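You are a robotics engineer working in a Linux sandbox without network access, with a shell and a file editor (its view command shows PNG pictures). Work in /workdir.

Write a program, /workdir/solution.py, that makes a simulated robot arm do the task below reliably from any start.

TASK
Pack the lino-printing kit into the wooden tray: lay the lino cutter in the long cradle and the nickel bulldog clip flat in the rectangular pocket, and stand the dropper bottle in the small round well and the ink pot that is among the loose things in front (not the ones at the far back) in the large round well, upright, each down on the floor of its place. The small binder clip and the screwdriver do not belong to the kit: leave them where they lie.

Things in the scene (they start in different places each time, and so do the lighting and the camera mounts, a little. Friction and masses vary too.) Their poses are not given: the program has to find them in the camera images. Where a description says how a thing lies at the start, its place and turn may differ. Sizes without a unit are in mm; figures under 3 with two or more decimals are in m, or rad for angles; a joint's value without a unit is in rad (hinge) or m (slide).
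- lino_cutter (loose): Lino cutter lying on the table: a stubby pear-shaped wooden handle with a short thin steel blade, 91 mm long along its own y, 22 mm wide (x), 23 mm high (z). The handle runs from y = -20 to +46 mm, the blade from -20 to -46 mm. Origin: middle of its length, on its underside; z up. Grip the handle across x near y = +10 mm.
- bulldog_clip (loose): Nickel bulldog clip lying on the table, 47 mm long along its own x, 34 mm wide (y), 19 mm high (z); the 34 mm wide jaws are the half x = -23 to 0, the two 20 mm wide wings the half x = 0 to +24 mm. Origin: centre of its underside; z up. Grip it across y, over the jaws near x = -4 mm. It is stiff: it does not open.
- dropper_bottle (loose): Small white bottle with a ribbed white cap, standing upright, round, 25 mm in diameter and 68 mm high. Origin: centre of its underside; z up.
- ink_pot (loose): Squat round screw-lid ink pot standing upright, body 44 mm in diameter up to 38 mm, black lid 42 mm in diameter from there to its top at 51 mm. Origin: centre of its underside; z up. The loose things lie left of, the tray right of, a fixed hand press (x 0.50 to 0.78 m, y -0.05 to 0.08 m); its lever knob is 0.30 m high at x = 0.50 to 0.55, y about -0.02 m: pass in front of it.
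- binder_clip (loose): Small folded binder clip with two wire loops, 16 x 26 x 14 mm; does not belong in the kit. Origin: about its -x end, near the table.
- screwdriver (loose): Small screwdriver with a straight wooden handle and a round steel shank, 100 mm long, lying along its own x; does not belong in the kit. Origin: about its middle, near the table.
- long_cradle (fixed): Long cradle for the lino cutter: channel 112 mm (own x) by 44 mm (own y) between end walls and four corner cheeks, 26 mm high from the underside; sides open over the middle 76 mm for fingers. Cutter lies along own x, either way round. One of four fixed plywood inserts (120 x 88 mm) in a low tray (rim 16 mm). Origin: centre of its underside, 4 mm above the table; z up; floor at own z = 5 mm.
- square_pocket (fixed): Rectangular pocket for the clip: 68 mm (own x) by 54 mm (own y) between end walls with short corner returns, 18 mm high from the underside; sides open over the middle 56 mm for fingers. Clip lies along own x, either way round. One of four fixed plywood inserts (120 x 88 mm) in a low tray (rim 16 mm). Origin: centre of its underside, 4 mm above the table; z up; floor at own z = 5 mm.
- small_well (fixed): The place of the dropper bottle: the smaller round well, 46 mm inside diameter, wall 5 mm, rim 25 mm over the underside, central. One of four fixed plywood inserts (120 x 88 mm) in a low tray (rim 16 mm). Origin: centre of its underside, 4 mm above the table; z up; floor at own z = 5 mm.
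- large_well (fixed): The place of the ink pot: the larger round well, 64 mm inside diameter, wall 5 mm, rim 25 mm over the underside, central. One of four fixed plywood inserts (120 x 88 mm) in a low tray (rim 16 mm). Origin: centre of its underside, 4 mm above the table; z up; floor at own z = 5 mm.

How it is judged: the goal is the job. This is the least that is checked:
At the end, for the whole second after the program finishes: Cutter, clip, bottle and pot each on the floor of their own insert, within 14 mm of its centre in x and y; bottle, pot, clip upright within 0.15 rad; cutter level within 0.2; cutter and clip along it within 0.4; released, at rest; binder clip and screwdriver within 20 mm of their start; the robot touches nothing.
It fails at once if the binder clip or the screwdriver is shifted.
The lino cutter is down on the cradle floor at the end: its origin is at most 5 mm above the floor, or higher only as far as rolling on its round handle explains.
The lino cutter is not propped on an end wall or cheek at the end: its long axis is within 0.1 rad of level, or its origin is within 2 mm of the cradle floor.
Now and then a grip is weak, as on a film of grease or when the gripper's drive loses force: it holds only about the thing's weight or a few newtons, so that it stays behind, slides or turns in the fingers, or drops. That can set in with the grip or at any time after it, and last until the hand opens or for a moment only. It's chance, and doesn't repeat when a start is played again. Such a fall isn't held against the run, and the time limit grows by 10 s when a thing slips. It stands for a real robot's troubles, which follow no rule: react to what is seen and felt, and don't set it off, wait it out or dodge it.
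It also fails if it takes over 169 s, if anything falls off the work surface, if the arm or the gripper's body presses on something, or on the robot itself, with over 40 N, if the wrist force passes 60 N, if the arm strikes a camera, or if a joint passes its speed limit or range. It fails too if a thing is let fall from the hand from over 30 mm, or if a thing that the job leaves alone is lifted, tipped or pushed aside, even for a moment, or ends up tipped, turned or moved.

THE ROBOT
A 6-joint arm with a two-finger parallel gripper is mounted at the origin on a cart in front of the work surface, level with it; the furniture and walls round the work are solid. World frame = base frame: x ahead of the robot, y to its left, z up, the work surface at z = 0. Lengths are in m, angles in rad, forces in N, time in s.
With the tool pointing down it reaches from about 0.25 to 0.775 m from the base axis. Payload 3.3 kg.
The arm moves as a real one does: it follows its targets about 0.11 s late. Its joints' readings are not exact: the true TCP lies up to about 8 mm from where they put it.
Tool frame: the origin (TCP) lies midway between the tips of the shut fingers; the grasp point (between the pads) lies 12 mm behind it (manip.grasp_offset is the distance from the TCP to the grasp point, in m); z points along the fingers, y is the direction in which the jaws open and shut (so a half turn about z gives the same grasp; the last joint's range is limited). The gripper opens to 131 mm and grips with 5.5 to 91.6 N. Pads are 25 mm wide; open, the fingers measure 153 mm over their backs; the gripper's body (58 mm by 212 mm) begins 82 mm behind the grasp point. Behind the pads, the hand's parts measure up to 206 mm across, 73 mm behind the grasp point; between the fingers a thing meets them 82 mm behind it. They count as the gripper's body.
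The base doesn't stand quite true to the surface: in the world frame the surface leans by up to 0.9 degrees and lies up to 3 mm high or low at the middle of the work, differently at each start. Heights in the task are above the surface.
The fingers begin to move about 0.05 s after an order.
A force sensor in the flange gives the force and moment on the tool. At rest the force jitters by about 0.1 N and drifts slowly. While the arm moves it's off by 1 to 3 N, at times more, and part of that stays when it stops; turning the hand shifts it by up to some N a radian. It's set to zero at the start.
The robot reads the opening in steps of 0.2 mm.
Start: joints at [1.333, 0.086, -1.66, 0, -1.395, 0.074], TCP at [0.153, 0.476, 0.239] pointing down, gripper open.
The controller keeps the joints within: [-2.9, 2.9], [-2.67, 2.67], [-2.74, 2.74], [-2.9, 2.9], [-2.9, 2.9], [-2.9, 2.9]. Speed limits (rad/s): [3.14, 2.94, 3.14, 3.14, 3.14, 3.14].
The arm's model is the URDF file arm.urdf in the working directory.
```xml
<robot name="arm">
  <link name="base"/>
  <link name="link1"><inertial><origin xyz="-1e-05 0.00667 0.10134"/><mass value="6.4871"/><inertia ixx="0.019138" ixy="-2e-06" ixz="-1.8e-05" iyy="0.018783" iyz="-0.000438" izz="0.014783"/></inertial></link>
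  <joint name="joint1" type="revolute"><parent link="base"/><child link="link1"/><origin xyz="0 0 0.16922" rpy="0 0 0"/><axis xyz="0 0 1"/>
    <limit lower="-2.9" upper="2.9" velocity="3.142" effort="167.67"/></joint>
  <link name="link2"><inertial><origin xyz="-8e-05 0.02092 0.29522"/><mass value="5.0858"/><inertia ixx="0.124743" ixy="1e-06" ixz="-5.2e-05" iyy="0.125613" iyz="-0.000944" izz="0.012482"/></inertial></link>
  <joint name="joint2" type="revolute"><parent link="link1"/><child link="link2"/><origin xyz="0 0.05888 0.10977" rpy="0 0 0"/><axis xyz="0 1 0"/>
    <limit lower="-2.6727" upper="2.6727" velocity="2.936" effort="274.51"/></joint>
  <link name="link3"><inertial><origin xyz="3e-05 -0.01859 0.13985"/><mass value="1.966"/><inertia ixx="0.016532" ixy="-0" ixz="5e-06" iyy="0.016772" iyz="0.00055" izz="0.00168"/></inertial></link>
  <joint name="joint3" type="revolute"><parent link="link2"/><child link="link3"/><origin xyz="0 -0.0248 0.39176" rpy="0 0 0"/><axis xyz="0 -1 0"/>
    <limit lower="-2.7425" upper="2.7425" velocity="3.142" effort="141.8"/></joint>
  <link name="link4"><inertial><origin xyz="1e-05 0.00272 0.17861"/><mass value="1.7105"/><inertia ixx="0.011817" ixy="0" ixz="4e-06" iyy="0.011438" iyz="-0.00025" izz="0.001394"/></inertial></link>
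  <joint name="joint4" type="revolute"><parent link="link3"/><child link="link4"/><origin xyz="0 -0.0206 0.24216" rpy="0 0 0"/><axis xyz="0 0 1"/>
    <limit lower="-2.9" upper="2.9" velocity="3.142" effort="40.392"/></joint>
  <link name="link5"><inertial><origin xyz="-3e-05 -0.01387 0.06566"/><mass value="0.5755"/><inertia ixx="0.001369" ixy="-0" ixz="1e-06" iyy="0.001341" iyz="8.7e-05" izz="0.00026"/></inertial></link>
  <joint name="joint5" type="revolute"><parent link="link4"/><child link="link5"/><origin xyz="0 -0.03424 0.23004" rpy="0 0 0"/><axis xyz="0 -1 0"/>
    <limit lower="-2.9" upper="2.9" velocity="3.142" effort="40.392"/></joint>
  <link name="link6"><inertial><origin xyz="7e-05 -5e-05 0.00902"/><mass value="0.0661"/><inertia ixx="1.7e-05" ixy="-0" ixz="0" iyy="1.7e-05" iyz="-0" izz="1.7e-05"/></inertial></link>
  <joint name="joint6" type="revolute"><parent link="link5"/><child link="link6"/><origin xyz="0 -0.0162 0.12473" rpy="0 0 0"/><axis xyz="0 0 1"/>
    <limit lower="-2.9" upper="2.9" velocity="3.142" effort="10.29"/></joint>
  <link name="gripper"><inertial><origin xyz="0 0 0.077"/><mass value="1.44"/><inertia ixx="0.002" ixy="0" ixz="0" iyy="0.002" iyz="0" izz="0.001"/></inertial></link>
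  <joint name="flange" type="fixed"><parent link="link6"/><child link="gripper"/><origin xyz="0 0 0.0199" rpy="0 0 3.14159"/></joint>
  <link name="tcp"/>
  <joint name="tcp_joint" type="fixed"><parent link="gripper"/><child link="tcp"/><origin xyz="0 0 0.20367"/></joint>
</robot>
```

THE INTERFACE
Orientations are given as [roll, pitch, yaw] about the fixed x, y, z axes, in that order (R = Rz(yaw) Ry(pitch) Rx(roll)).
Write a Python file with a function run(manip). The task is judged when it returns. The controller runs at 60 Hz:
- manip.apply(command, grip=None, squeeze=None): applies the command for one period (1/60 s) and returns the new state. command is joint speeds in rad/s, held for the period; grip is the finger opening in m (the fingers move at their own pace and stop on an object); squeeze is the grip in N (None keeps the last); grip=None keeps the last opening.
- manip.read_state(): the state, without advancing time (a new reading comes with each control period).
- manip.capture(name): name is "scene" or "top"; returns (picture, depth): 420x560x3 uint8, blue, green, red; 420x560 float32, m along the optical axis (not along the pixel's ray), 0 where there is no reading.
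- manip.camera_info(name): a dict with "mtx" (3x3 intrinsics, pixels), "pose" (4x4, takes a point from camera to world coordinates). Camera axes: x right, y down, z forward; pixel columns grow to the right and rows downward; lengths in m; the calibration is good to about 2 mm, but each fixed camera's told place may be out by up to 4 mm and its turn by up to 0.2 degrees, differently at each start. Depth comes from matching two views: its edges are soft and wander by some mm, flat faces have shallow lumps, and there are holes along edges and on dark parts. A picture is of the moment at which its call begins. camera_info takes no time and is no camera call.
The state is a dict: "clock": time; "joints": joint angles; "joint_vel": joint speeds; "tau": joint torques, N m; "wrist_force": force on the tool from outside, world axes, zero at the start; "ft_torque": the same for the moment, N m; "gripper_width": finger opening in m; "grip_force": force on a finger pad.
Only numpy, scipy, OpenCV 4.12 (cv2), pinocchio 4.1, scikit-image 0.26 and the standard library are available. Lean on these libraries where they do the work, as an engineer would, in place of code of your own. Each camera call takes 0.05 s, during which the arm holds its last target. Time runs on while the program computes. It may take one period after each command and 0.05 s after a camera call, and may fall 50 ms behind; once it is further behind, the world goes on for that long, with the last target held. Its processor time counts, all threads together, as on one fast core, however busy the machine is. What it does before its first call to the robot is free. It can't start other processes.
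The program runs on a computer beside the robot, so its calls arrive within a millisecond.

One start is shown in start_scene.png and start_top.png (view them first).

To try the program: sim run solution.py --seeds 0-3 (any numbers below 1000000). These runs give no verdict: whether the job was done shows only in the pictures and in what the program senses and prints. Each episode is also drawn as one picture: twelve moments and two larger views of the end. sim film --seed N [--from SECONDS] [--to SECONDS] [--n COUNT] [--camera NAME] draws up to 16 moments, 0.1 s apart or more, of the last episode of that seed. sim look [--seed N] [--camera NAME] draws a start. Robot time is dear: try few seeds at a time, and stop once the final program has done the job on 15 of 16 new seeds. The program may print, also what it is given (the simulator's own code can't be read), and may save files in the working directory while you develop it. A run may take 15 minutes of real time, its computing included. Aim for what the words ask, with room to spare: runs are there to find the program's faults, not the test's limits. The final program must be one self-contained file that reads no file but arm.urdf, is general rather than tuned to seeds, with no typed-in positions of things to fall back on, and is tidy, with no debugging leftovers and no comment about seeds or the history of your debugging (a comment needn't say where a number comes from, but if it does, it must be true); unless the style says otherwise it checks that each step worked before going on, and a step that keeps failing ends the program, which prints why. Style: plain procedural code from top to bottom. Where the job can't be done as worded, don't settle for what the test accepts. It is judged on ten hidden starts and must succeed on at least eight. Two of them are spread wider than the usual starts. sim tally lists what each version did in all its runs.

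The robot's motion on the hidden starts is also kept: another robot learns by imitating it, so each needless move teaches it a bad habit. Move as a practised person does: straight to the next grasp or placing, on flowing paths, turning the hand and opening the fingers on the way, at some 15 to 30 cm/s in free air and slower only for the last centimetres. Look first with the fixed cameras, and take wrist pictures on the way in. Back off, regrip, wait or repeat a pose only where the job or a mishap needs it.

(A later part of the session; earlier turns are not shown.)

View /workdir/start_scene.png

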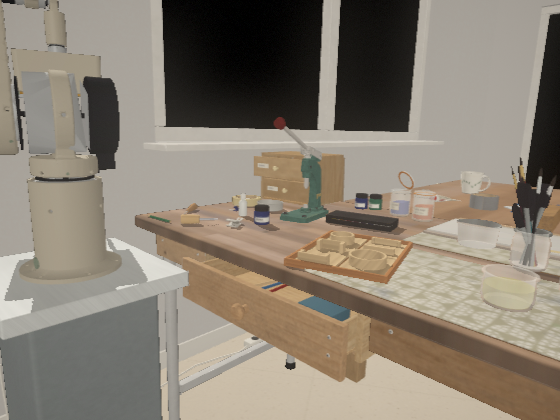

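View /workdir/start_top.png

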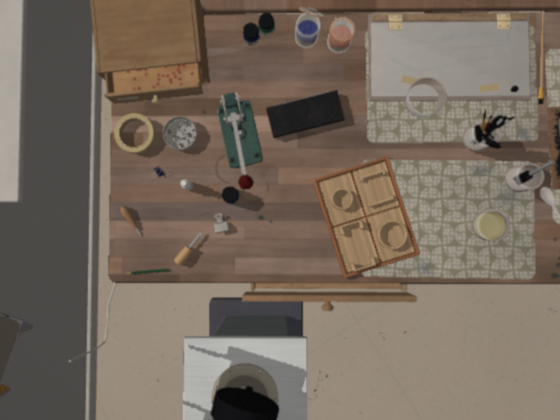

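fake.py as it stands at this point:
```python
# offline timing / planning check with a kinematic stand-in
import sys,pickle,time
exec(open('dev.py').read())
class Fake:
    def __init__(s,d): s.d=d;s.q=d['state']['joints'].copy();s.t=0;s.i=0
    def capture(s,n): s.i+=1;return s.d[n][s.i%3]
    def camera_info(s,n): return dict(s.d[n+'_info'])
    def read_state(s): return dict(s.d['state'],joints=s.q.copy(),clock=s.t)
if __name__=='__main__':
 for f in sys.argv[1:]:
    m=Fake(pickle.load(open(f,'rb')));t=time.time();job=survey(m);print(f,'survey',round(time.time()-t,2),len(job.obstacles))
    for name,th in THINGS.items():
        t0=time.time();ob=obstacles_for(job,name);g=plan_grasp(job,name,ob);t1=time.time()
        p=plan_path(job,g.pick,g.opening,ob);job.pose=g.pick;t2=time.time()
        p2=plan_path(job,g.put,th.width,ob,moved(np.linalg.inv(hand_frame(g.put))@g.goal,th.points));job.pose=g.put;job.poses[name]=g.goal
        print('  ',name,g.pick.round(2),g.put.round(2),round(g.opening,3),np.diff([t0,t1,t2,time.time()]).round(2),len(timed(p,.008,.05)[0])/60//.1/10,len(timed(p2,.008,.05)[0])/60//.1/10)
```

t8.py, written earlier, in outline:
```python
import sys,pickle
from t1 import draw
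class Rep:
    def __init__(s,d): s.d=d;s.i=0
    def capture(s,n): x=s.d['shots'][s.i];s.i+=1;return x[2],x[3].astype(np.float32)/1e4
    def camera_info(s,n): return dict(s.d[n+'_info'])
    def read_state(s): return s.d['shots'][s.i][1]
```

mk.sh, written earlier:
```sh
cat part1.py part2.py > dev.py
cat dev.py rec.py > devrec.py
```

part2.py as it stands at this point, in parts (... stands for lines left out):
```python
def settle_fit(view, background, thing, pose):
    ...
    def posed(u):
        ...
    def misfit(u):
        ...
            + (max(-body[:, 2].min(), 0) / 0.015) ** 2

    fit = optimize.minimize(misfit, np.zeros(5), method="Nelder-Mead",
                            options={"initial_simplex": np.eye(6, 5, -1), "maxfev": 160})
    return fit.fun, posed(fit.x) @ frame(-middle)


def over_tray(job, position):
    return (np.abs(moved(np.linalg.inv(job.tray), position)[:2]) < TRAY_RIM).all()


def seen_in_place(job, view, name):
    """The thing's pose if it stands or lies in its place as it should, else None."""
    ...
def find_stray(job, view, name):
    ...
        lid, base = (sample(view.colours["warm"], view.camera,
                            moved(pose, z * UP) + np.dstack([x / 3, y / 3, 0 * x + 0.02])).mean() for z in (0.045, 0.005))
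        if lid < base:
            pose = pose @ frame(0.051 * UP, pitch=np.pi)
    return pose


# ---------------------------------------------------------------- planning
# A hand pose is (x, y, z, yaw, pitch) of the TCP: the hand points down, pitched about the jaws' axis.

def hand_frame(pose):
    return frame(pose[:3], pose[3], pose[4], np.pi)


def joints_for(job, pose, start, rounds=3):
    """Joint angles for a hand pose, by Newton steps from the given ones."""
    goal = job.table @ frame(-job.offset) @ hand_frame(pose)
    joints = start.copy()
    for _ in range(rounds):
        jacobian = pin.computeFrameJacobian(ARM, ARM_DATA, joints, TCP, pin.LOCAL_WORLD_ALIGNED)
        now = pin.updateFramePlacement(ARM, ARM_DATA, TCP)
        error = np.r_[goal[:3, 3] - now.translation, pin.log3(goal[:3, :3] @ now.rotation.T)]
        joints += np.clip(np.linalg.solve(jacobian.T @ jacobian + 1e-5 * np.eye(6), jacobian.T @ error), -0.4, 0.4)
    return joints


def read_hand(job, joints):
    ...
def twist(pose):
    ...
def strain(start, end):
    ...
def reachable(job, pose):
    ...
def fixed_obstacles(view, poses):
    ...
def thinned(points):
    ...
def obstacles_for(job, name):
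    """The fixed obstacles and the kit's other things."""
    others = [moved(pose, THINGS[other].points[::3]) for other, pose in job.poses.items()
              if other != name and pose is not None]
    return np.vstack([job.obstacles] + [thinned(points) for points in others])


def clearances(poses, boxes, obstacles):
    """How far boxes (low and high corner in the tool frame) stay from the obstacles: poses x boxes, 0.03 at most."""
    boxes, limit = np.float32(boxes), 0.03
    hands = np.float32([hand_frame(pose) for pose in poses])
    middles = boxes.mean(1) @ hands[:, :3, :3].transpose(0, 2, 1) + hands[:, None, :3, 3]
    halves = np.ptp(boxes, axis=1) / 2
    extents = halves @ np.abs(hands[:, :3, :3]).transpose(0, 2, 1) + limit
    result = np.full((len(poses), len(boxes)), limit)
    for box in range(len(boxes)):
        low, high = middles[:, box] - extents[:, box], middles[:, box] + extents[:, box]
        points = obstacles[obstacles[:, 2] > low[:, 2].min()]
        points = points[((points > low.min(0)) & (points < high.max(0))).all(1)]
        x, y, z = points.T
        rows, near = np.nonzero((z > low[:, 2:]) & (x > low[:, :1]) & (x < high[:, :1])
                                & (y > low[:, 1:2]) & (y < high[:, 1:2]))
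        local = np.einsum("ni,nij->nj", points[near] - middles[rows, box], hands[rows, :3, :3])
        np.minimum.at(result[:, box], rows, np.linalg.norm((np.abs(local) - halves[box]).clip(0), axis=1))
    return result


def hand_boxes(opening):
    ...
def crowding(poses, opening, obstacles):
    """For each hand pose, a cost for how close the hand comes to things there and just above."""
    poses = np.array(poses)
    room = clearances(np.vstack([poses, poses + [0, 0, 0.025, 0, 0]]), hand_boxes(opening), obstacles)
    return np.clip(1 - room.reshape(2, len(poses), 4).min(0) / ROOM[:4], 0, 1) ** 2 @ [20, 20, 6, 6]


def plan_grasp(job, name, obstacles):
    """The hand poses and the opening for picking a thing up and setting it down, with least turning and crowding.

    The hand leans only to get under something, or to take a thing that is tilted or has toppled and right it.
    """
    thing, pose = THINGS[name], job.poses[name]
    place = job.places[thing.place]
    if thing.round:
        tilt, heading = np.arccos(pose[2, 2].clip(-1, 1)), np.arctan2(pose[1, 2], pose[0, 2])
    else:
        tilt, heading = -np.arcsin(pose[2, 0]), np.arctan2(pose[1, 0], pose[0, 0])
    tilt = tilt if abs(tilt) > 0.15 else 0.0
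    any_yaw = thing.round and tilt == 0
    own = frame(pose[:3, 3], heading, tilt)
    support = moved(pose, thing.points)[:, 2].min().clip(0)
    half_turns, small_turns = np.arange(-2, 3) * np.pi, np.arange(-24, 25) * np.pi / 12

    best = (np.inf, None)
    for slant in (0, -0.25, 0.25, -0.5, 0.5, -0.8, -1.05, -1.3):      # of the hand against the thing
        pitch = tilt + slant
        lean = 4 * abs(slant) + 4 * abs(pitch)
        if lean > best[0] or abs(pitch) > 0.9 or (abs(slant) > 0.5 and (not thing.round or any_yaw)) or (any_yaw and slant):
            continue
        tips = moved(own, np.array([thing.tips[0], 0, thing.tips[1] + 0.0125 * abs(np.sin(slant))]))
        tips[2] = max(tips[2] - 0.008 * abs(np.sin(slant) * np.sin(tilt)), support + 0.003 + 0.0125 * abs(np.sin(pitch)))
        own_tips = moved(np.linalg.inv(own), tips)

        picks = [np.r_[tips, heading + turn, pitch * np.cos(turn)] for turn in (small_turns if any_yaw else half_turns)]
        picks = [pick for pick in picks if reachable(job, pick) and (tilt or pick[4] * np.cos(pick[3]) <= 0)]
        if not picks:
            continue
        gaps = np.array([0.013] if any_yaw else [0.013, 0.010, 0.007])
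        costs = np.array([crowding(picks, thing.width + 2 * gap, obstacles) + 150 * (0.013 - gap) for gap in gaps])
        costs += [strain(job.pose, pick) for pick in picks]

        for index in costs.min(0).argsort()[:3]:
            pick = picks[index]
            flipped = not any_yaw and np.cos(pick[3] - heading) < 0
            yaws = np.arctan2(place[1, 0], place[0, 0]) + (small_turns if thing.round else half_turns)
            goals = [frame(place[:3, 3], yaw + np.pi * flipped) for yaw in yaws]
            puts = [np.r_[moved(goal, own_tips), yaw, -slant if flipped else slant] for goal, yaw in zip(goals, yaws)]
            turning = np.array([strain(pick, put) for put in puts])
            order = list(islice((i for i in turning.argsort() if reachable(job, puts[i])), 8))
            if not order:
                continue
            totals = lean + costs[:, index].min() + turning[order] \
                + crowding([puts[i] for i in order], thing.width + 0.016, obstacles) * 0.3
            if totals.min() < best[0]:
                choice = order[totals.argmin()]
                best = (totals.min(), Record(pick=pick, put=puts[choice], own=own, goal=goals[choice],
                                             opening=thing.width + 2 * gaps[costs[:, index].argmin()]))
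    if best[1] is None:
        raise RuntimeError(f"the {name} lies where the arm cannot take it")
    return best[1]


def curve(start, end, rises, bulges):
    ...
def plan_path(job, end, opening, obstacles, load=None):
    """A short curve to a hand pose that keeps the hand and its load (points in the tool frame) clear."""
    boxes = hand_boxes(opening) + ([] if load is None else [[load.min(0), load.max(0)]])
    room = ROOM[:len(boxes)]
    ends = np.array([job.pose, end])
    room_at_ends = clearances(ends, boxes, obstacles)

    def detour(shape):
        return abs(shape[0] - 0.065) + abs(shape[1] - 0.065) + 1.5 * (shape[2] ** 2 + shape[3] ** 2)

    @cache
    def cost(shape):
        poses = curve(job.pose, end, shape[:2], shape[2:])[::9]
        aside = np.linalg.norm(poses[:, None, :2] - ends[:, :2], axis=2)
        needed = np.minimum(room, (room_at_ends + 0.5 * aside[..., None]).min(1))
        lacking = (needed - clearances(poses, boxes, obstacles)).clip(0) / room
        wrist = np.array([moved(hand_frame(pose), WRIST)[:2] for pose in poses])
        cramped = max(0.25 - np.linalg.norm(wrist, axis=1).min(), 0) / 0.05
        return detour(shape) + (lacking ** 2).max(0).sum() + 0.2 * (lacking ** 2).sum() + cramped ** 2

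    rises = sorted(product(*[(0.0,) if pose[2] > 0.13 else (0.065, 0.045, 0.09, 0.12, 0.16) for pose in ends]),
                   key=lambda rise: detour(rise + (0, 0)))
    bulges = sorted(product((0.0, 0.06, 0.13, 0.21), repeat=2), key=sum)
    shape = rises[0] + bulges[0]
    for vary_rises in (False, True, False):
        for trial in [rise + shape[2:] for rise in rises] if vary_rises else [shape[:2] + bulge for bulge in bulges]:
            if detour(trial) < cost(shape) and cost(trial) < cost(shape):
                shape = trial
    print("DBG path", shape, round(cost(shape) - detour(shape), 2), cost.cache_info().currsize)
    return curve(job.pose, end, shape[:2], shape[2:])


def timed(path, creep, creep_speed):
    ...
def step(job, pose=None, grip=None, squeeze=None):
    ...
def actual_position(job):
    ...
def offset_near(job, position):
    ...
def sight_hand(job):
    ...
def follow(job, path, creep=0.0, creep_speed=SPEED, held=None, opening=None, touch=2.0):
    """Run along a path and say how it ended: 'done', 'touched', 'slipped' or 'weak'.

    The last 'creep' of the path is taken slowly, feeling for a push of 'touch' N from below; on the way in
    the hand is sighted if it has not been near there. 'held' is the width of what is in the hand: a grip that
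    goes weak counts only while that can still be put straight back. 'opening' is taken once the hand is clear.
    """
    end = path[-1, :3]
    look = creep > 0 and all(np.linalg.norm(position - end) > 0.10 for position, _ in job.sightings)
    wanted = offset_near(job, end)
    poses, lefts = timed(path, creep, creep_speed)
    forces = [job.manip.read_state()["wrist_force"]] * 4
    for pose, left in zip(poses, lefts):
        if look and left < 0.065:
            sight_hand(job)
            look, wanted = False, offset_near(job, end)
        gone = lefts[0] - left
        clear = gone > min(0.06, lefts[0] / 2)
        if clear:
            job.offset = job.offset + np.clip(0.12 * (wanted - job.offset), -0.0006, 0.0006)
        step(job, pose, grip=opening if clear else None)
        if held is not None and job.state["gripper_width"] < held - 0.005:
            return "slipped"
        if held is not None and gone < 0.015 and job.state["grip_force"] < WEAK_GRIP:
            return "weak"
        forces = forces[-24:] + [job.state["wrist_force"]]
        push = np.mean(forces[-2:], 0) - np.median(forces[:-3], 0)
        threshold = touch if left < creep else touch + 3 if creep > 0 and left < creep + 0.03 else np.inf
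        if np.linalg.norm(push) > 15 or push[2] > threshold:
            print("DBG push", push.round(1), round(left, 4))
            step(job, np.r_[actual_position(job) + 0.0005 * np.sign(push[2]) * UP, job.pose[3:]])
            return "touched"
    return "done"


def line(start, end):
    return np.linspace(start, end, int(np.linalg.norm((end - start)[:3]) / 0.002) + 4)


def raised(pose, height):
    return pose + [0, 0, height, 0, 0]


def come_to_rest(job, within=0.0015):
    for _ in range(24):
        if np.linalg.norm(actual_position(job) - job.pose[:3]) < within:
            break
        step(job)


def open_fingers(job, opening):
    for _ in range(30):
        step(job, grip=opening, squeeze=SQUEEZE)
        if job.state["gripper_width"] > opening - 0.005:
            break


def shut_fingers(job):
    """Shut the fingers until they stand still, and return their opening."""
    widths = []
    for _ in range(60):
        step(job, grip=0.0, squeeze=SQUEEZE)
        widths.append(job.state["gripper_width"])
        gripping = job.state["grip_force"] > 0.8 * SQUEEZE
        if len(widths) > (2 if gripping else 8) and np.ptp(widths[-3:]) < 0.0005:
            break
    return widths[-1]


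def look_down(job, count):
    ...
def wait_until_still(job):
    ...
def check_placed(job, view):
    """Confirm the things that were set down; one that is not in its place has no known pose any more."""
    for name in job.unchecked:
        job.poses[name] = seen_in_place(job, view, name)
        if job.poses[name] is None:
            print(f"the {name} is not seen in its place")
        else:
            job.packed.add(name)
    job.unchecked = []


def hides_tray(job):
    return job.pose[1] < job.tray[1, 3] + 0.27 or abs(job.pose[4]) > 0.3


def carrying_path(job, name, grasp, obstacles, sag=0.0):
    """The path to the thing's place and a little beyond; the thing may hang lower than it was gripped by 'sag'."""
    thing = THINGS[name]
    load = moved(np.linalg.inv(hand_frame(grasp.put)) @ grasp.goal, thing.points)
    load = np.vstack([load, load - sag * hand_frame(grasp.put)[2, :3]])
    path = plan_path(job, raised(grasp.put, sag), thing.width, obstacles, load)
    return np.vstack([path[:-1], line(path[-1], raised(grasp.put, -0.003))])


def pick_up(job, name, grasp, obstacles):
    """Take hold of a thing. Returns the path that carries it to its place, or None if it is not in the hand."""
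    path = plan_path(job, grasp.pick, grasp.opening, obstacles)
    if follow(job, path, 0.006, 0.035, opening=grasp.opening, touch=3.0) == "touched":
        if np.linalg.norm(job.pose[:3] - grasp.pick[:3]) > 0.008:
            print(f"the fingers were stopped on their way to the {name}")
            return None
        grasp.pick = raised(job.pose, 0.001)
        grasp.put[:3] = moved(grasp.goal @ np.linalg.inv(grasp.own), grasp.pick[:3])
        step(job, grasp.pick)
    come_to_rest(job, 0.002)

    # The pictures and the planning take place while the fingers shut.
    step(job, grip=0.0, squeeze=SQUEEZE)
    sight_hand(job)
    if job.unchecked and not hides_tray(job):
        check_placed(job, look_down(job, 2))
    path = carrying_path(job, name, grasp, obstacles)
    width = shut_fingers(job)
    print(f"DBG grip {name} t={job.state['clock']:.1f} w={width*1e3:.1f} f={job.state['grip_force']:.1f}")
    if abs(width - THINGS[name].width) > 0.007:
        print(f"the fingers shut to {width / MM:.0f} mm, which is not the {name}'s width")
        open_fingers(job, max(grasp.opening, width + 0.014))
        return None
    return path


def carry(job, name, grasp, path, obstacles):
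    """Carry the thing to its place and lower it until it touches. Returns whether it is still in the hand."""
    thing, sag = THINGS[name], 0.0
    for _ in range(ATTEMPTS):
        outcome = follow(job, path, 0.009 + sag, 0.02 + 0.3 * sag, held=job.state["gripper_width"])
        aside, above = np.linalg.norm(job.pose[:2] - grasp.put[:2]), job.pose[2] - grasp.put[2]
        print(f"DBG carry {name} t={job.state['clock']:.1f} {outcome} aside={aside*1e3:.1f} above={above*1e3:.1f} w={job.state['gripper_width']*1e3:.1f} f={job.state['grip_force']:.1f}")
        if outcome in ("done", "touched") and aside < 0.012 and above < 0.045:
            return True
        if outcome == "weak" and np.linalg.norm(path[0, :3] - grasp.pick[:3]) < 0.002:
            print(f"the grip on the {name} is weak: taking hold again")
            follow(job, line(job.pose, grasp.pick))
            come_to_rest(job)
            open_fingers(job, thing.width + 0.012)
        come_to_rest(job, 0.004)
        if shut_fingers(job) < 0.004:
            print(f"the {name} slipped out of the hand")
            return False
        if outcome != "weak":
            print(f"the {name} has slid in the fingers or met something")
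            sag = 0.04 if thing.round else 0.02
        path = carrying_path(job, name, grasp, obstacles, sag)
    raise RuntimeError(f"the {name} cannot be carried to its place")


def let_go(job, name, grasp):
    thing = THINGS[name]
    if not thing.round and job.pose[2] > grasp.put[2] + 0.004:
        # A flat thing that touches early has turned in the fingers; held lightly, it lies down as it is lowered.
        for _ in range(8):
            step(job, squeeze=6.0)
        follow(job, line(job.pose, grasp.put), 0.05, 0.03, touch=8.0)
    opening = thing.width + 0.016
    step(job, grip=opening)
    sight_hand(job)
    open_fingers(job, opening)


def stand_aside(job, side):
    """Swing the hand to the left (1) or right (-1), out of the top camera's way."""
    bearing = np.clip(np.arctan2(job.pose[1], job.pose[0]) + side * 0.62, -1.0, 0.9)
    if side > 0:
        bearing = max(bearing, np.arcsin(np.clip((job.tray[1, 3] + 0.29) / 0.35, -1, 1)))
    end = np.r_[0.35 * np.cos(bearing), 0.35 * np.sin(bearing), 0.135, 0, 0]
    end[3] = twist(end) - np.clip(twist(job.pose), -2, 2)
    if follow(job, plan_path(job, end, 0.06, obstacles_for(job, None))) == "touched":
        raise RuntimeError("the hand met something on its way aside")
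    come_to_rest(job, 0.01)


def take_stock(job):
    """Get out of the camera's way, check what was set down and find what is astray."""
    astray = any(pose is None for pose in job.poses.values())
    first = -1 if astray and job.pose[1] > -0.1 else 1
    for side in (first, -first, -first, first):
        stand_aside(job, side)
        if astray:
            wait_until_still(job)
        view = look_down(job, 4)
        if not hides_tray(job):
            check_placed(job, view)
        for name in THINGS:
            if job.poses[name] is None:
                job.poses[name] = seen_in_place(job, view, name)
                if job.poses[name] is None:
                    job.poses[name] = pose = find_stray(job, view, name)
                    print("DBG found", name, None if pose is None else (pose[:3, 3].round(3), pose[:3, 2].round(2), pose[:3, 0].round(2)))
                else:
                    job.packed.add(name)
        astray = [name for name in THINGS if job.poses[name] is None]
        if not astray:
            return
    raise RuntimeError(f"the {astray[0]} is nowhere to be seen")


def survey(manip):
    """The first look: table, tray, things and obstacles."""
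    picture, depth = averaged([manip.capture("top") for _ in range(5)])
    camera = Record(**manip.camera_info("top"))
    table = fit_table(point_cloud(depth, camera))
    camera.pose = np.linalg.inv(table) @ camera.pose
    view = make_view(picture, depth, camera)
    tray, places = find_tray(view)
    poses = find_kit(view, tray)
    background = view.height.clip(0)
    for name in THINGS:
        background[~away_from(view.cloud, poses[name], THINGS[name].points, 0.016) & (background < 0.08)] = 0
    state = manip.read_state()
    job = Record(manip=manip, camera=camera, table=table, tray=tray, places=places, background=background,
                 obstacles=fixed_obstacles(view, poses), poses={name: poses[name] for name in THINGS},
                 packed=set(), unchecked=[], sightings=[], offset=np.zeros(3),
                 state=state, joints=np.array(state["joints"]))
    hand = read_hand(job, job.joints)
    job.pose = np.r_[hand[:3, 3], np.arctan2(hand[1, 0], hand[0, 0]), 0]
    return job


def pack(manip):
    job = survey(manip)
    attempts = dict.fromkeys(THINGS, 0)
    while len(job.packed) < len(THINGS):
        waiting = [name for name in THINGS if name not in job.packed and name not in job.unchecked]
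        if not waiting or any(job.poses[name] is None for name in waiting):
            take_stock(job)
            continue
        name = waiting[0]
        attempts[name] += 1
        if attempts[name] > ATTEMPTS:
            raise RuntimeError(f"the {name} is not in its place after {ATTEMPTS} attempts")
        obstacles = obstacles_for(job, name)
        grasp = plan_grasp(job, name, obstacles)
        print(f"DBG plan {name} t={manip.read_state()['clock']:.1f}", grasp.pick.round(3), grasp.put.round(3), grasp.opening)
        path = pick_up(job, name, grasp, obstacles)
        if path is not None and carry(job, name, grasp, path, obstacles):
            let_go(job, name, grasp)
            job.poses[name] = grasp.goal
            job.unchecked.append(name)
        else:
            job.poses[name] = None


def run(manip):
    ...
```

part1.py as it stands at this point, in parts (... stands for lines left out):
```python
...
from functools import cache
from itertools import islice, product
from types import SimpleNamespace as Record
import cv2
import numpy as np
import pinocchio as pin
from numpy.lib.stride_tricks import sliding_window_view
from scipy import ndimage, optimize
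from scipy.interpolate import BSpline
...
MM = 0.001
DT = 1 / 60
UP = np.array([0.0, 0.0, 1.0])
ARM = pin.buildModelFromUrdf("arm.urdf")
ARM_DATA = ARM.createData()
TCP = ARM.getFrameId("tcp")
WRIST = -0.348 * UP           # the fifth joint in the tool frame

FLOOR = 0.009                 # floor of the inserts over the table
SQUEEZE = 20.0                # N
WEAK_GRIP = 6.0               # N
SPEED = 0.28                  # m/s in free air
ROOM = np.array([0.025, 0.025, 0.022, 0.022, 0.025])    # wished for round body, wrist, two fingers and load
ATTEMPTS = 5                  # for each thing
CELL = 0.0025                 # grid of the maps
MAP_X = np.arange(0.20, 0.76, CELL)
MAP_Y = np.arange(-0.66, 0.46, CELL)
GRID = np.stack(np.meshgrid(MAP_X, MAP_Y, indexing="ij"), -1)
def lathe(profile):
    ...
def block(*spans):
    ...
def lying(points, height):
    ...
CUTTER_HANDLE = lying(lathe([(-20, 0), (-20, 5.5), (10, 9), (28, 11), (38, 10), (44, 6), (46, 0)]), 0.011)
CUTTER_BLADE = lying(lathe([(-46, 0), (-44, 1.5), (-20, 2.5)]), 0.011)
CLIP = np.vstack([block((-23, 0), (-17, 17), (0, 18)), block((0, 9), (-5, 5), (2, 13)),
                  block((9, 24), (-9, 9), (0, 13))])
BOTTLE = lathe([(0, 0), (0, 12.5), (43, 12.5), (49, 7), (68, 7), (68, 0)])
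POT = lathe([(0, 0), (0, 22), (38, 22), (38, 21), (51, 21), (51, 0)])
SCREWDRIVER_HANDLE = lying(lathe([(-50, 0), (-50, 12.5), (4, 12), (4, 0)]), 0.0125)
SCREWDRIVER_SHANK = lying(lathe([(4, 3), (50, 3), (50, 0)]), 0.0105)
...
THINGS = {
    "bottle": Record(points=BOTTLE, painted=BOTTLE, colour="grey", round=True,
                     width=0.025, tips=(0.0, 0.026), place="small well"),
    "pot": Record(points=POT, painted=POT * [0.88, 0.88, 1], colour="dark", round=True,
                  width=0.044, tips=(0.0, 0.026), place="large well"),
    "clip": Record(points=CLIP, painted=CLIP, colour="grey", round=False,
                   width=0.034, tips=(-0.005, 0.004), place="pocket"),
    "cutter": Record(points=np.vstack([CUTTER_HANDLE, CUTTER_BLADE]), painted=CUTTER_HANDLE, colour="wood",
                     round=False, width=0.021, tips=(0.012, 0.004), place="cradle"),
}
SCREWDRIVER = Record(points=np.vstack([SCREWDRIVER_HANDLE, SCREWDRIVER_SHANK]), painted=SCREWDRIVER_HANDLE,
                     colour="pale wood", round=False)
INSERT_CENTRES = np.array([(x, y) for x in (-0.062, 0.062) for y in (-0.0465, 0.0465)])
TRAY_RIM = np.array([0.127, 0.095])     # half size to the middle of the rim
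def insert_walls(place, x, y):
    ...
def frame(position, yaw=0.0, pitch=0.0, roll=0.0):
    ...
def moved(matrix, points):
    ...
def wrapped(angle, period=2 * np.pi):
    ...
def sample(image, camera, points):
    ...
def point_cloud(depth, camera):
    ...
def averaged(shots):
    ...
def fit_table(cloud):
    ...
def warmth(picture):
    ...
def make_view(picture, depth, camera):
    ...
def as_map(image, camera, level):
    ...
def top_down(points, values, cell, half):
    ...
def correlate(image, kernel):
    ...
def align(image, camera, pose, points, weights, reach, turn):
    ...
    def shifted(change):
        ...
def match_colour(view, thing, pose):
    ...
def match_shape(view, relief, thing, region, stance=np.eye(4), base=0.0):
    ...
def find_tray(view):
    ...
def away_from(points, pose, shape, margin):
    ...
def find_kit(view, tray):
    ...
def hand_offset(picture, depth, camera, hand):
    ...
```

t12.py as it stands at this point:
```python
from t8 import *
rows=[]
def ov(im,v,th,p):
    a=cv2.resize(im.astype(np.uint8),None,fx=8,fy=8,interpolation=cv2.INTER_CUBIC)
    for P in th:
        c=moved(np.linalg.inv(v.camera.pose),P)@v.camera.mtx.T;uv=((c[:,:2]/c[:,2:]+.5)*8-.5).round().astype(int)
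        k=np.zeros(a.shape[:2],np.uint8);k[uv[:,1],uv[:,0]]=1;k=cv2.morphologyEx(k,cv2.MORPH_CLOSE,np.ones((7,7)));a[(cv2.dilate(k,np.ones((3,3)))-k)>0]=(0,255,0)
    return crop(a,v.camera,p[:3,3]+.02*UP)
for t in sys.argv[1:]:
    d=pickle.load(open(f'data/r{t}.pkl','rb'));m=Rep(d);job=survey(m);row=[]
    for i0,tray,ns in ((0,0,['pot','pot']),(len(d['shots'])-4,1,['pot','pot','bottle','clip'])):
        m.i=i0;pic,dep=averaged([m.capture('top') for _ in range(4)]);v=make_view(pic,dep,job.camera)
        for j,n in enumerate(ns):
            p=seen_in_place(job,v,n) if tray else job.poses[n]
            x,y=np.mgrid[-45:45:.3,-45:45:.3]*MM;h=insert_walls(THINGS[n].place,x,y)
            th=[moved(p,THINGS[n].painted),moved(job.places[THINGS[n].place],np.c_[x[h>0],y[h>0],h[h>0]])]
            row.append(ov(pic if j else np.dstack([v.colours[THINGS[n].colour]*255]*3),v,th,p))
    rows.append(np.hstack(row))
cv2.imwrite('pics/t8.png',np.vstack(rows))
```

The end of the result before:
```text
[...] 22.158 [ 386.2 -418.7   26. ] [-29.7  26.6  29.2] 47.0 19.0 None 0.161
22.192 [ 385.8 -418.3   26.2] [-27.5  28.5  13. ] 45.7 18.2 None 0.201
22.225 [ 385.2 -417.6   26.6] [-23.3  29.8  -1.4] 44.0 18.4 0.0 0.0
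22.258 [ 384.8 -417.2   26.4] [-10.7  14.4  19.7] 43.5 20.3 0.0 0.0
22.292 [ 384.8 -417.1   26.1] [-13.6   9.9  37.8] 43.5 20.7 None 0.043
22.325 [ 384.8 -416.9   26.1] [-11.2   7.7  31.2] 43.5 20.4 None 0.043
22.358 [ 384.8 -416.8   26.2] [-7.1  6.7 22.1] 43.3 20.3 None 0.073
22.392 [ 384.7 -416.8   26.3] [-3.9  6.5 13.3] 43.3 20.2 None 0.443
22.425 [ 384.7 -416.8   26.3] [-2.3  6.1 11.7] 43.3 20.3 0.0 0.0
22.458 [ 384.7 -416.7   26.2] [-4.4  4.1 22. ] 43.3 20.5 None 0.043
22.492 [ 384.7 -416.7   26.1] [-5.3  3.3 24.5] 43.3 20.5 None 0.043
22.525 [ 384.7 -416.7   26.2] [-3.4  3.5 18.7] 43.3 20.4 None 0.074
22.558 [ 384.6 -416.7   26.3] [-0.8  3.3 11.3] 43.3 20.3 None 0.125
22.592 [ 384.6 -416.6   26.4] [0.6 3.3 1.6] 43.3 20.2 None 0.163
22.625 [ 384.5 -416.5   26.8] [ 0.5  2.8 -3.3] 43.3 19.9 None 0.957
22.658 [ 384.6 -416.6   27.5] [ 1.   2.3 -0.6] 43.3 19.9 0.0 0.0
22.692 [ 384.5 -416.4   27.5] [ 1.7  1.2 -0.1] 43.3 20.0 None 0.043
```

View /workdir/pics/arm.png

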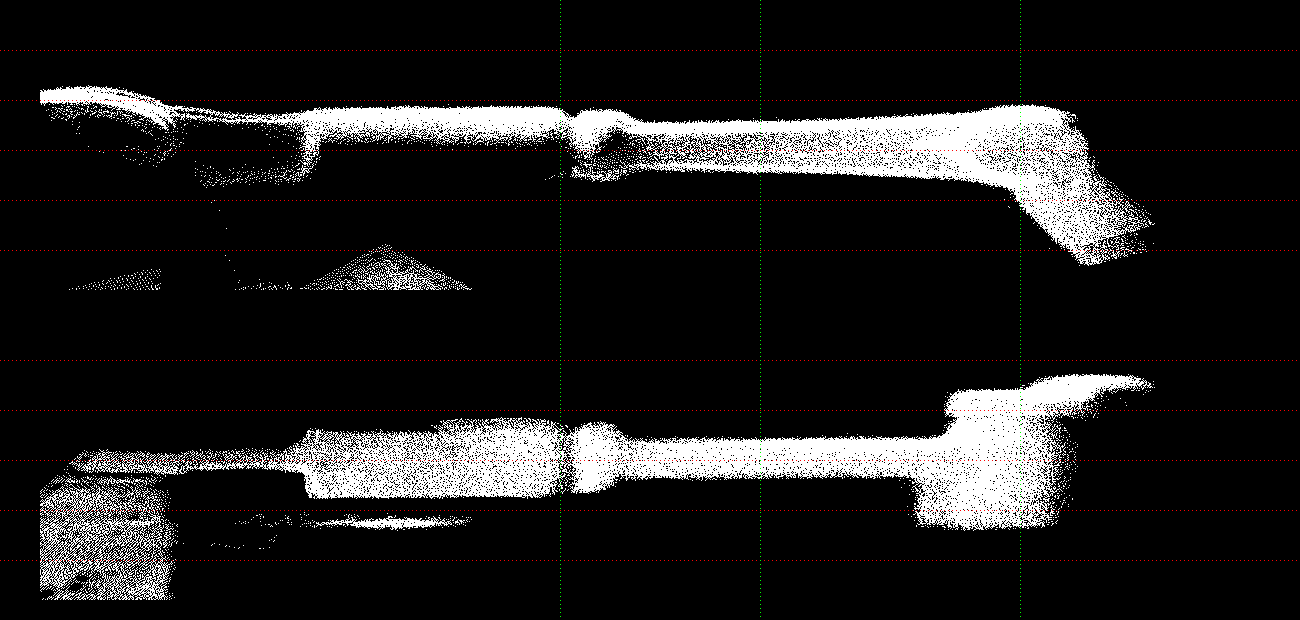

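```bash
cd /workdir; python - <<'E'
s=open('part2.py').read()
def rep(a,b,new):
    global s
    i=s.index(a);j=s.index(b,i);s=s[:i]+new+s[j:]
def sub(a,b):
    global s
    assert a in s,a
    s=s.replace(a,b)
rep("def over_tray","# ---------------------------------------------------------------- planning",'''def over_tray(job, position, margin=0.0):
    return (np.abs(moved(np.linalg.inv(job.tray), position)[:2]) < TRAY_RIM + margin).all()


def is_in_place(job, name, pose):
    thing = THINGS[name]
    relative = np.linalg.inv(job.places[thing.place]) @ pose
    askew = 0 if thing.round else wrapped(np.arctan2(relative[1, 0], relative[0, 0]), np.pi)
    print(f"DBG check {name} off {(relative[:3, 3] * 1e3).round(1)} askew {askew:.2f} tilt {np.arccos(relative[2, 2].clip(-1,1)):.2f}")
    return (np.abs(relative[:3, 3]) < [0.011, 0.011, 0.006]).all() and abs(askew) < 0.3 and relative[2, 2] > np.cos(LEVEL)


def find_placed(job, view, name):
    """The pose of a thing that was set down smoothly, if it is seen in its place."""
    thing = THINGS[name]
    region = np.linalg.norm(GRID - job.places[thing.place][:2, 3], axis=2) < 0.02
    misfit, pose = match_shape(view, view.height.clip(0) - job.background, thing, region, base=FLOOR)
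    print(f"DBG misfit {misfit:.2f}", end=" ")
    if misfit > (0.15 if name == "pot" else 0.35):
        return None
    pose, _ = match_colour(view, thing, pose)
    return pose if is_in_place(job, name, pose) else None


def find_stray(job, view, name):
    """The pose of a thing that has slipped or has not ended in its place; None if it is not to be seen."""
    thing = THINGS[name]
    relief = view.height.clip(0) - job.background
    hidden = cv2.dilate(np.float32(view.height > 0.11), np.ones((9, 9)))
    region = (np.linalg.norm(GRID, axis=2) < 0.75) & (as_map(hidden, view.camera, 0.02) == 0)
    for other, pose in job.poses.items():
        if other != name and pose is not None:
            region &= away_from(GRID, pose, THINGS[other].points, 0.004)
    fits = [match_shape(view, relief, thing, region)]
    if thing.round:
        on_side = frame([-thing.points[:, 2].max() / 2, 0, thing.width / 2], pitch=np.pi / 2)
        misfit, pose = match_shape(view, relief, thing, region, on_side)
        fits.append((0.6 * misfit, pose))              # the depth follows a curved top less well than a flat one
    fits.sort(key=lambda fit: fit[0])
    misfit, pose = fits[0]
    print("DBG stray", name, [round(float(f[0]), 2) for f in fits])
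    if misfit > 0.9:
        return None
    if misfit < 0.25 and not over_tray(job, pose[:3, 3], 0.015):
        pose, _ = match_colour(view, thing, pose)
    else:
        starts = [frame(FLOOR * UP * over_tray(job, start[:3, 3])) @ start for misfit, start in fits if misfit < 1.2]
        if thing.round:
            middle = thing.points.mean(0)
            starts += [frame(moved(starts[0], middle), yaw, 0.6) @ frame(-middle) for yaw in np.arange(4) * np.pi / 2]
        misfit, pose = min((settle_fit(view, job.background, thing, start) for start in starts), key=lambda fit: fit[0])
        print("DBG settle", round(misfit, 2))
        if misfit > 0.6:
            return None
    if name == "pot" and pose[2, 2] < 0.4:
        # On its side the pot has the same shape either way round, but its body is bluer than its lid.
        patch = np.dstack([*np.mgrid[-2:3, -2:3] * MM, np.full((5, 5), 0.02)])
        lid, base = (sample(view.colours["warm"], view.camera, moved(pose, z * UP) + patch).mean() for z in (0.045, 0.005))
        if lid < base:
            pose = pose @ frame(0.051 * UP, pitch=np.pi)
    return pose


''')
sub("tilt if abs(tilt) > 0.15 else","tilt if abs(tilt) > LEVEL else")
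rep("def clearances","def plan_grasp",'''def forearm_frame(hand):
    """The forearm's frame at the wrist, elbow up: z along the forearm, y along the fifth joint's axis."""
    wrist = moved(hand, WRIST)
    out, up = np.hypot(*wrist[:2]), wrist[2] - SHOULDER
    span = np.hypot(out, up)
    slope = np.arctan2(up, out) - np.arccos(min((FOREARM ** 2 + span ** 2 - UPPER_ARM ** 2) / (2 * FOREARM * span), 1))
    result = frame(wrist, np.arctan2(wrist[1], wrist[0]), np.pi / 2 - slope)
    x, y, _ = hand[:3, 2] @ result[:3, :3]
    return result @ frame([0, 0, 0], np.arctan2(y, x))


def robot_boxes(opening, shut):
    """Low and high corners of forearm and wrist (forearm's frame), neck, body and the fingers' sweep (tool frame)."""
    inner, outer = shut / 2, opening / 2 + 0.011
    return [[(-0.043, 0.007, -0.40), (0.043, 0.093, -0.055)], [(-0.048, -0.037, -0.055), (0.048, 0.122, 0.045)],
            [(-0.032, -0.032, -0.348), (0.032, 0.032, -0.204)], [(-0.030, -0.107, -0.204), (0.030, 0.107, -0.084)],
            [(-0.0125, inner, -0.084), (0.0125, outer, 0)], [(-0.0125, -outer, -0.084), (0.0125, -inner, 0)]]


def clearances(poses, boxes, obstacles):
    """How far the robot's boxes stay from the obstacles in each hand pose, as shares of ROOM and 1 at most."""
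    boxes = np.float32(boxes)
    hands = [hand_frame(pose) for pose in poses]
    hands, forearms = np.float32(hands), np.float32([forearm_frame(hand) for hand in hands])
    result = np.full((len(poses), len(boxes)), ROOM)
    for index, box in enumerate(boxes):
        frames = forearms if index < 2 else hands
        turns, half = frames[:, :3, :3], (box[1] - box[0]) / 2
        middles, extents = turns @ box.mean(0) + frames[:, :3, 3], np.abs(turns) @ half + ROOM
        low, high = middles - extents, middles + extents
        points = obstacles[obstacles[:, 2] > low[:, 2].min()]
        points = points[((points > low.min(0)) & (points < high.max(0))).all(1)]
        x, y, z = points.T
        rows, near = np.nonzero((z > low[:, 2:]) & (x > low[:, :1]) & (x < high[:, :1])
                                & (y > low[:, 1:2]) & (y < high[:, 1:2]))
        local = np.einsum("ni,nij->nj", points[near] - middles[rows], turns[rows])
        np.minimum.at(result[:, index], rows, np.linalg.norm((np.abs(local) - half).clip(0), axis=1))
    return result / ROOM


def crowding(poses, boxes, obstacles):
    """For each hand pose, a cost for how close the robot comes to things there and just above."""
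    room = clearances(poses + [raised(pose, 0.025) for pose in poses], boxes, obstacles)
    return (1 - room.reshape(2, len(poses), -1).min(0)) ** 2 @ [40, 40, 20, 20, 5, 5]


''')
sub("""        costs = np.array([crowding(picks, thing.width + 2 * gap, obstacles) + 150 * (0.013 - gap) for gap in gaps])""",
"""        costs = np.array([crowding(picks, robot_boxes(thing.width + 2 * gap, thing.width), obstacles)
                          + 150 * (0.013 - gap) for gap in gaps])""")
sub("crowding([puts[i] for i in order], thing.width + 0.016, obstacles) * 0.3","0.3 * crowding([puts[i] for i in order], robot_boxes(thing.width + RELEASE, thing.width), obstacles)")
sub("""hand_boxes(opening) + ([] if load is None else [[load.min(0), load.max(0)]])
    room = ROOM[:len(boxes)]
""","""robot_boxes(opening, 0) + ([] if load is None else [[load.min(0), load.max(0)]])
    weights = np.array([3, 3, 2, 2, 1, 1, 1])[:len(boxes)]
""")
sub("needed = np.minimum(room, (room_at_ends + 0.5 * aside[..., None]).min(1))","needed = np.minimum(1, (room_at_ends + 0.5 * aside[..., None] / ROOM).min(1))")
sub("lacking = (needed - clearances(poses, boxes, obstacles)).clip(0) / room","lacking = weights * (needed - clearances(poses, boxes, obstacles)).clip(0) ** 2")
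sub("(lacking ** 2).max(0).sum() + 0.2 * (lacking ** 2).sum()","lacking.max(0).sum() + 0.2 * lacking.sum()")
sub("0.09, 0.12, 0.16) for","0.09, 0.12, 0.17) for")
# force reference
sub("""        push = np.mean(forces[-2:], 0) - np.median(forces[:-3], 0)
""","""        now, lately = np.mean(forces[-2:], 0), np.median(forces[:-3], 0)
        if gone > 0.04:
            job.free_force = lately
        push = now - lately
        knock = min(np.linalg.norm(push), np.linalg.norm(now - job.free_force)) > 15
""")
sub("if np.linalg.norm(push) > 15 or push[2] > threshold:","if knock or push[2] > threshold:")
sub("state=state, joints","state=state, free_force=state[\"wrist_force\"], joints")
sub('''def shut_fingers(job):''','''def shut_fingers(job, squeeze=SQUEEZE):''')
sub('''        step(job, grip=0.0, squeeze=SQUEEZE)
        widths''','''        step(job, grip=0.0, squeeze=squeeze)
        widths''')
sub("> 0.8 * SQUEEZE","> 0.8 * squeeze")
sub("job.poses[name] = seen_in_place(job, view, name)\n        if job.poses[name] is None:\n            print","job.poses[name] = find_placed(job, view, name)\n        if job.poses[name] is None:\n            print")
rep("def carrying_path","def stand_aside",'''def carrying_path(job, name, grasp, obstacles, sag=0.0):
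    """The path to the thing's place and a little beyond; the thing may hang lower than it was gripped by 'sag'."""
    thing, beyond = THINGS[name], raised(grasp.put, -0.003)
    if np.abs(job.pose - grasp.put)[[0, 1, 3, 4]].max() < 0.006 and job.pose[2] > grasp.put[2] + 0.002:
        return line(job.pose, beyond)
    load = moved(np.linalg.inv(hand_frame(grasp.put)) @ grasp.goal, thing.points)
    load = np.vstack([load, load - sag * hand_frame(grasp.put)[2, :3]])
    path = plan_path(job, raised(grasp.put, sag), thing.width, obstacles, load)
    return np.vstack([path[:-1], line(path[-1], beyond)])


def pick_up(job, name, grasp, obstacles):
    """Take hold of a thing. Returns the path that carries it to its place, or None if it is not in the hand."""
    thing = THINGS[name]
    path = plan_path(job, grasp.pick, grasp.opening, obstacles)
    if follow(job, path, 0.006, 0.03, opening=grasp.opening, touch=3.0) == "touched":
        if np.linalg.norm(job.pose[:3] - grasp.pick[:3]) > 0.008:
            print(f"the fingers were stopped on their way to the {name}")
            return None
        step(job, raised(job.pose, 0.001))
    come_to_rest(job, 0.002)

    width = thing.width
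    if over_tray(job, job.pose[:3], 0.04):
        # A finger may shut against a wall here: shut lightly, and rise until it is over the wall.
        for _ in range(6):
            width = shut_fingers(job, LIGHT_SQUEEZE)
            if width < thing.width + 0.003:
                break
            step(job, raised(job.pose, 0.002))
    if width < thing.width + 0.007:
        grasp.pick = job.pose
        grasp.put[:3] = moved(grasp.goal @ np.linalg.inv(grasp.own), grasp.pick[:3])
        # The pictures and the planning take place while the fingers shut.
        step(job, grip=0.0, squeeze=SQUEEZE)
        sight_hand(job)
        if job.unchecked and not hides_tray(job):
            check_placed(job, look_down(job, 2))
        path = carrying_path(job, name, grasp, obstacles)
        width = shut_fingers(job)
    print(f"DBG grip {name} t={job.state['clock']:.1f} w={width*1e3:.1f} f={job.state['grip_force']:.1f}")
    if abs(width - thing.width) > 0.007:
        print(f"the fingers shut to {width / MM:.0f} mm, which is not the {name}'s width")
        open_fingers(job, grasp.opening)
        return None
    return path


def carry(job, name, grasp, path, obstacles):
    """Carry the thing to its place and lower it until it touches. Returns whether it is still in the hand."""
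    thing, sag = THINGS[name], 0.0
    for _ in range(ATTEMPTS):
        outcome = follow(job, path, 0.009 + sag, 0.02 + 0.3 * sag, held=job.state["gripper_width"])
        aside, above = np.linalg.norm(job.pose[:2] - grasp.put[:2]), job.pose[2] - grasp.put[2]
        print(f"DBG carry {name} t={job.state['clock']:.1f} {outcome} aside={aside*1e3:.1f} above={above*1e3:.1f} w={job.state['gripper_width']*1e3:.1f} f={job.state['grip_force']:.1f}")
        if outcome in ("done", "touched") and aside < 0.012 and above < 0.045:
            return True
        if outcome == "weak" and np.linalg.norm(path[0, :3] - grasp.pick[:3]) < 0.002:
            print(f"the grip on the {name} is weak: taking hold again")
            follow(job, line(job.pose, grasp.pick))
            come_to_rest(job)
            open_fingers(job, thing.width + RELEASE)
        come_to_rest(job, 0.004)
        if shut_fingers(job) < 0.004:
            print(f"the {name} slipped out of the hand")
            return False
        if outcome != "weak":
            print(f"the {name} has slid in the fingers or met something")
            sag = 0.04 if thing.round else 0.02
        path = carrying_path(job, name, grasp, obstacles, sag)
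    raise RuntimeError(f"the {name} cannot be carried to its place")


def let_go(job, name, grasp):
    """Open the fingers. Returns whether the thing came down at the height of its floor."""
    thing = THINGS[name]
    if not thing.round and job.pose[2] > grasp.put[2] + 0.004:
        # A flat thing that touches early has turned in the fingers; held lightly, it lies down as it is lowered.
        for _ in range(8):
            step(job, squeeze=LIGHT_SQUEEZE)
        follow(job, line(job.pose, raised(grasp.put, 0.001)), 0.05, 0.025, touch=8.0)
    step(job, grip=thing.width + RELEASE)
    sight_hand(job)
    open_fingers(job, thing.width + RELEASE)
    return job.pose[2] < grasp.put[2] + 0.006


''')
sub("""        step(job, grip=opening, squeeze=SQUEEZE)
""","""        step(job, grip=opening, squeeze=LIGHT_SQUEEZE)
""")
rep("                job.poses[name] = seen_in_place","        astray = [name",'''                job.poses[name] = pose = find_stray(job, view, name)
                print("DBG found", name, None if pose is None else (pose[:3, 3].round(3), pose[:3, 2].round(2), pose[:3, 0].round(2)))
                if pose is not None and is_in_place(job, name, pose):
                    job.packed.add(name)
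''')
sub("""and carry(job, name, grasp, path, obstacles):
            let_go(job, name, grasp)
""","""and carry(job, name, grasp, path, obstacles) and let_go(job, name, grasp):
""")
# keep the small helpers next to hand_frame
i=s.index("def line(");j=s.index("def come_to_rest");h=s[i:j];s=s[:i]+s[j:]
sub("def joints_for",h+"def joints_for")
open('part2.py','w').write(s)
s=open('part1.py').read()
rep("ROOM = ","ATTEMPTS","ROOM = 0.024                  # clearance wished for round the robot and its load\nRELEASE = 0.016               # how far the fingers open to let go\nLEVEL = 0.15                  # rad: a thing that seems to tilt less is taken as level\n")
sub("WEAK_GRIP = 6.0 ","LIGHT_SQUEEZE = 7.0           # N\nWEAK_GRIP = 6.0 ")
sub("\nFLOOR = ","SHOULDER, UPPER_ARM, FOREARM = 0.279, 0.392, 0.472\n\nFLOOR = ")
open('part1.py','w').write(s)
E
sh mk.sh; sed -i 's/seen_in_place/find_placed/' t8.py t12.py; export OMP_NUM_THREADS=1; python fake.py data/s{2,7,10}.pkl
cat > t15.py <<'E'
from t8 import *
import time
for t in sys.argv[1:]:
    d=pickle.load(open(f'data/r{t}.pkl','rb'));m=Rep(d);job=survey(m)
    m.i=len(d['shots'])-4;v=look_down(job,4)
    for n in THINGS: job.poses[n]=find_placed(job,v,n)
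    for n in THINGS:
        t0=time.time();p=find_stray(job,v,n);print(is_in_place(job,n,p),round(time.time()-t0,2))
q=np.array([.3,.3,-1.9,.8,-.9,.2]);pin.framesForwardKinematics(ARM,ARM_DATA,q);print(forearm_frame(ARM_DATA.oMf[TCP].homogeneous).round(2),ARM_DATA.oMi[4].rotation.round(2))
E
python t15.py 41889 40567 41232 40156 39590 | grep -v misfit | cut -c4- | paste - - - -
```

```text
data/s2.pkl survey 0.97 4451
DBG path (0.0, 0.065, 0.0, 0.0) 0.0 1
DBG path (0.065, 0.065, 0.06, 0.06) 0.0 4
   bottle [0.49 0.25 0.03 0.79 0.  ] [ 0.42 -0.44  0.03 -0.55  0.  ] 0.051 [0.04 0.01 0.06] 2.4 3.7
DBG path (0.065, 0.065, 0.0, 0.06) 0.0 3
DBG path (0.065, 0.065, 0.13, 0.06) 0.0 8
   pot [0.44 0.3  0.03 0.79 0.  ] [ 0.56 -0.38  0.03 -0.55  0.  ] 0.07 [0.03 0.04 0.11] 3.8 3.8
DBG path (0.065, 0.065, 0.13, 0.21) 0.02 17
DBG path (0.065, 0.065, 0.06, 0.06) 0.0 4
   clip [ 0.55  0.32  0.   -0.17  0.  ] [ 0.44 -0.35  0.01 -0.28  0.  ] 0.06 [0.05 0.2  0.05] 4.0 3.6
DBG path (0.065, 0.065, 0.0, 0.13) 0.0 6
DBG path (0.065, 0.065, 0.06, 0.06) 0.02 6
   cutter [ 0.43  0.01  0.01  1.19 -0.25] [ 0.55 -0.48  0.02 -0.28 -0.25] 0.047 [0.08 0.06 0.08] 2.9 3.0
data/s7.pkl survey 0.81 4651
DBG path (0.0, 0.065, 0.0, 0.0) 0.0 1
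DBG path (0.065, 0.065, 0.06, 0.06) 0.0 4
   bottle [0.52 0.24 0.03 0.26 0.  ] [ 0.44 -0.3   0.03 -0.85  0.  ] 0.051 [0.03 0.01 0.04] 2.5 3.2
DBG path (0.065, 0.065, 0.0, 0.21) 0.0 10
DBG path (0.065, 0.065, 0.21, 0.13) 0.0 15
   pot [ 0.56  0.08  0.03 -1.05  0.  ] [ 0.56 -0.27  0.03 -1.12  0.  ] 0.07 [0.03 0.07 0.13] 2.9 2.9
DBG path (0.065, 0.065, 0.06, 0.13) 0.01 8
DBG path (0.065, 0.09, 0.06, 0.06) 0.0 23
   clip [ 0.45  0.07  0.    0.   -0.  ] [ 0.59 -0.36  0.01  0.19  0.  ] 0.06 [0.03 0.06 0.22] 2.7 3.0
DBG path (0.09, 0.065, 0.0, 0.13) 0.0 25
DBG path (0.065, 0.065, 0.06, 0.21) 0.0 12
   cutter [0.42 0.19 0.   0.88 0.  ] [ 0.47 -0.39  0.01  0.19  0.  ] 0.047 [0.03 0.23 0.12] 3.5 3.5
data/s10.pkl survey 0.84 4648
DBG path (0.0, 0.065, 0.0, 0.0) 0.0 1
DBG path (0.065, 0.065, 0.13, 0.0) 0.0 6
   bottle [0.52 0.19 0.03 0.26 0.  ] [ 0.39 -0.44  0.03 -1.03  0.  ] 0.051 [0.03 0.01 0.06] 2.6 3.6
DBG path (0.065, 0.065, 0.0, 0.0) 0.0 1
DBG path (0.065, 0.065, 0.0, 0.06) 0.0 2
   pot [0.39 0.19 0.03 0.26 0.  ] [ 0.51 -0.47  0.03 -1.03  0.  ] 0.07 [0.03 0.01 0.03] 3.5 3.6
DBG path (0.065, 0.045, 0.06, 0.21) 3.73 55
DBG path (0.045, 0.045, 0.21, 0.0) 3.7 55
   clip [0.55 0.11 0.   0.47 0.  ] [ 0.53 -0.38  0.01 -0.25  0.  ] 0.06 [0.03 0.52 0.52] 3.5 3.1
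DBG path (0.065, 0.065, 0.13, 0.21) 0.0 14
DBG path (0.065, 0.065, 0.21, 0.0) 0.0 11
   cutter [0.57 0.23 0.   1.5  0.  ] [ 0.42 -0.35  0.01 -0.25  0.  ] 0.047 [0.04 0.13 0.11] 3.7 3.5
 stray bottle [0.03, 0.7]	 settle -0.06	 check bottle off [ 2.1 -3.7 -6.6] askew 0.00 tilt 0.06	se 0.69
 stray pot [0.02, 0.13]	 settle -0.02	 check pot off [ 7.7 -7.9 -4.9] askew 0.00 tilt 0.18	se 0.89
 stray clip [0.04]	 settle 0.29	 check clip off [ 0.1 -2.2  5.5] askew -0.09 tilt 0.02	e 0.16
 stray cutter [0.08]	 settle 0.49	 check cutter off [-0.2 -0.7 -3.6] askew 0.04 tilt 0.14	e 0.15
 stray bottle [0.04, 0.62]	 settle -0.1	 check bottle off [ 1.3 -6.6 -7.4] askew 0.00 tilt 0.15	se 0.7
 stray pot [0.03, 0.05]	 settle -0.11	 check pot off [ 4.3 -9.6 -3.3] askew 0.00 tilt 0.14	e 0.9
 stray clip [0.06]	 settle 0.76		
Traceback (most recent call last):
  File "/workdir/t15.py", line 8, in <module>
    t0=time.time();p=find_stray(job,v,n);print(is_in_place(job,n,p),round(time.time()-t0,2))
                                               ~~~~~~~~~~~^^^^^^^^^
  File "<string>", line 405, in is_in_place
ValueError: matmul: Input operand 1 does not have enough dimensions (has 0, gufunc core with signature (n?,k),(k,m?)->(n?,m?) requires 1)
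```

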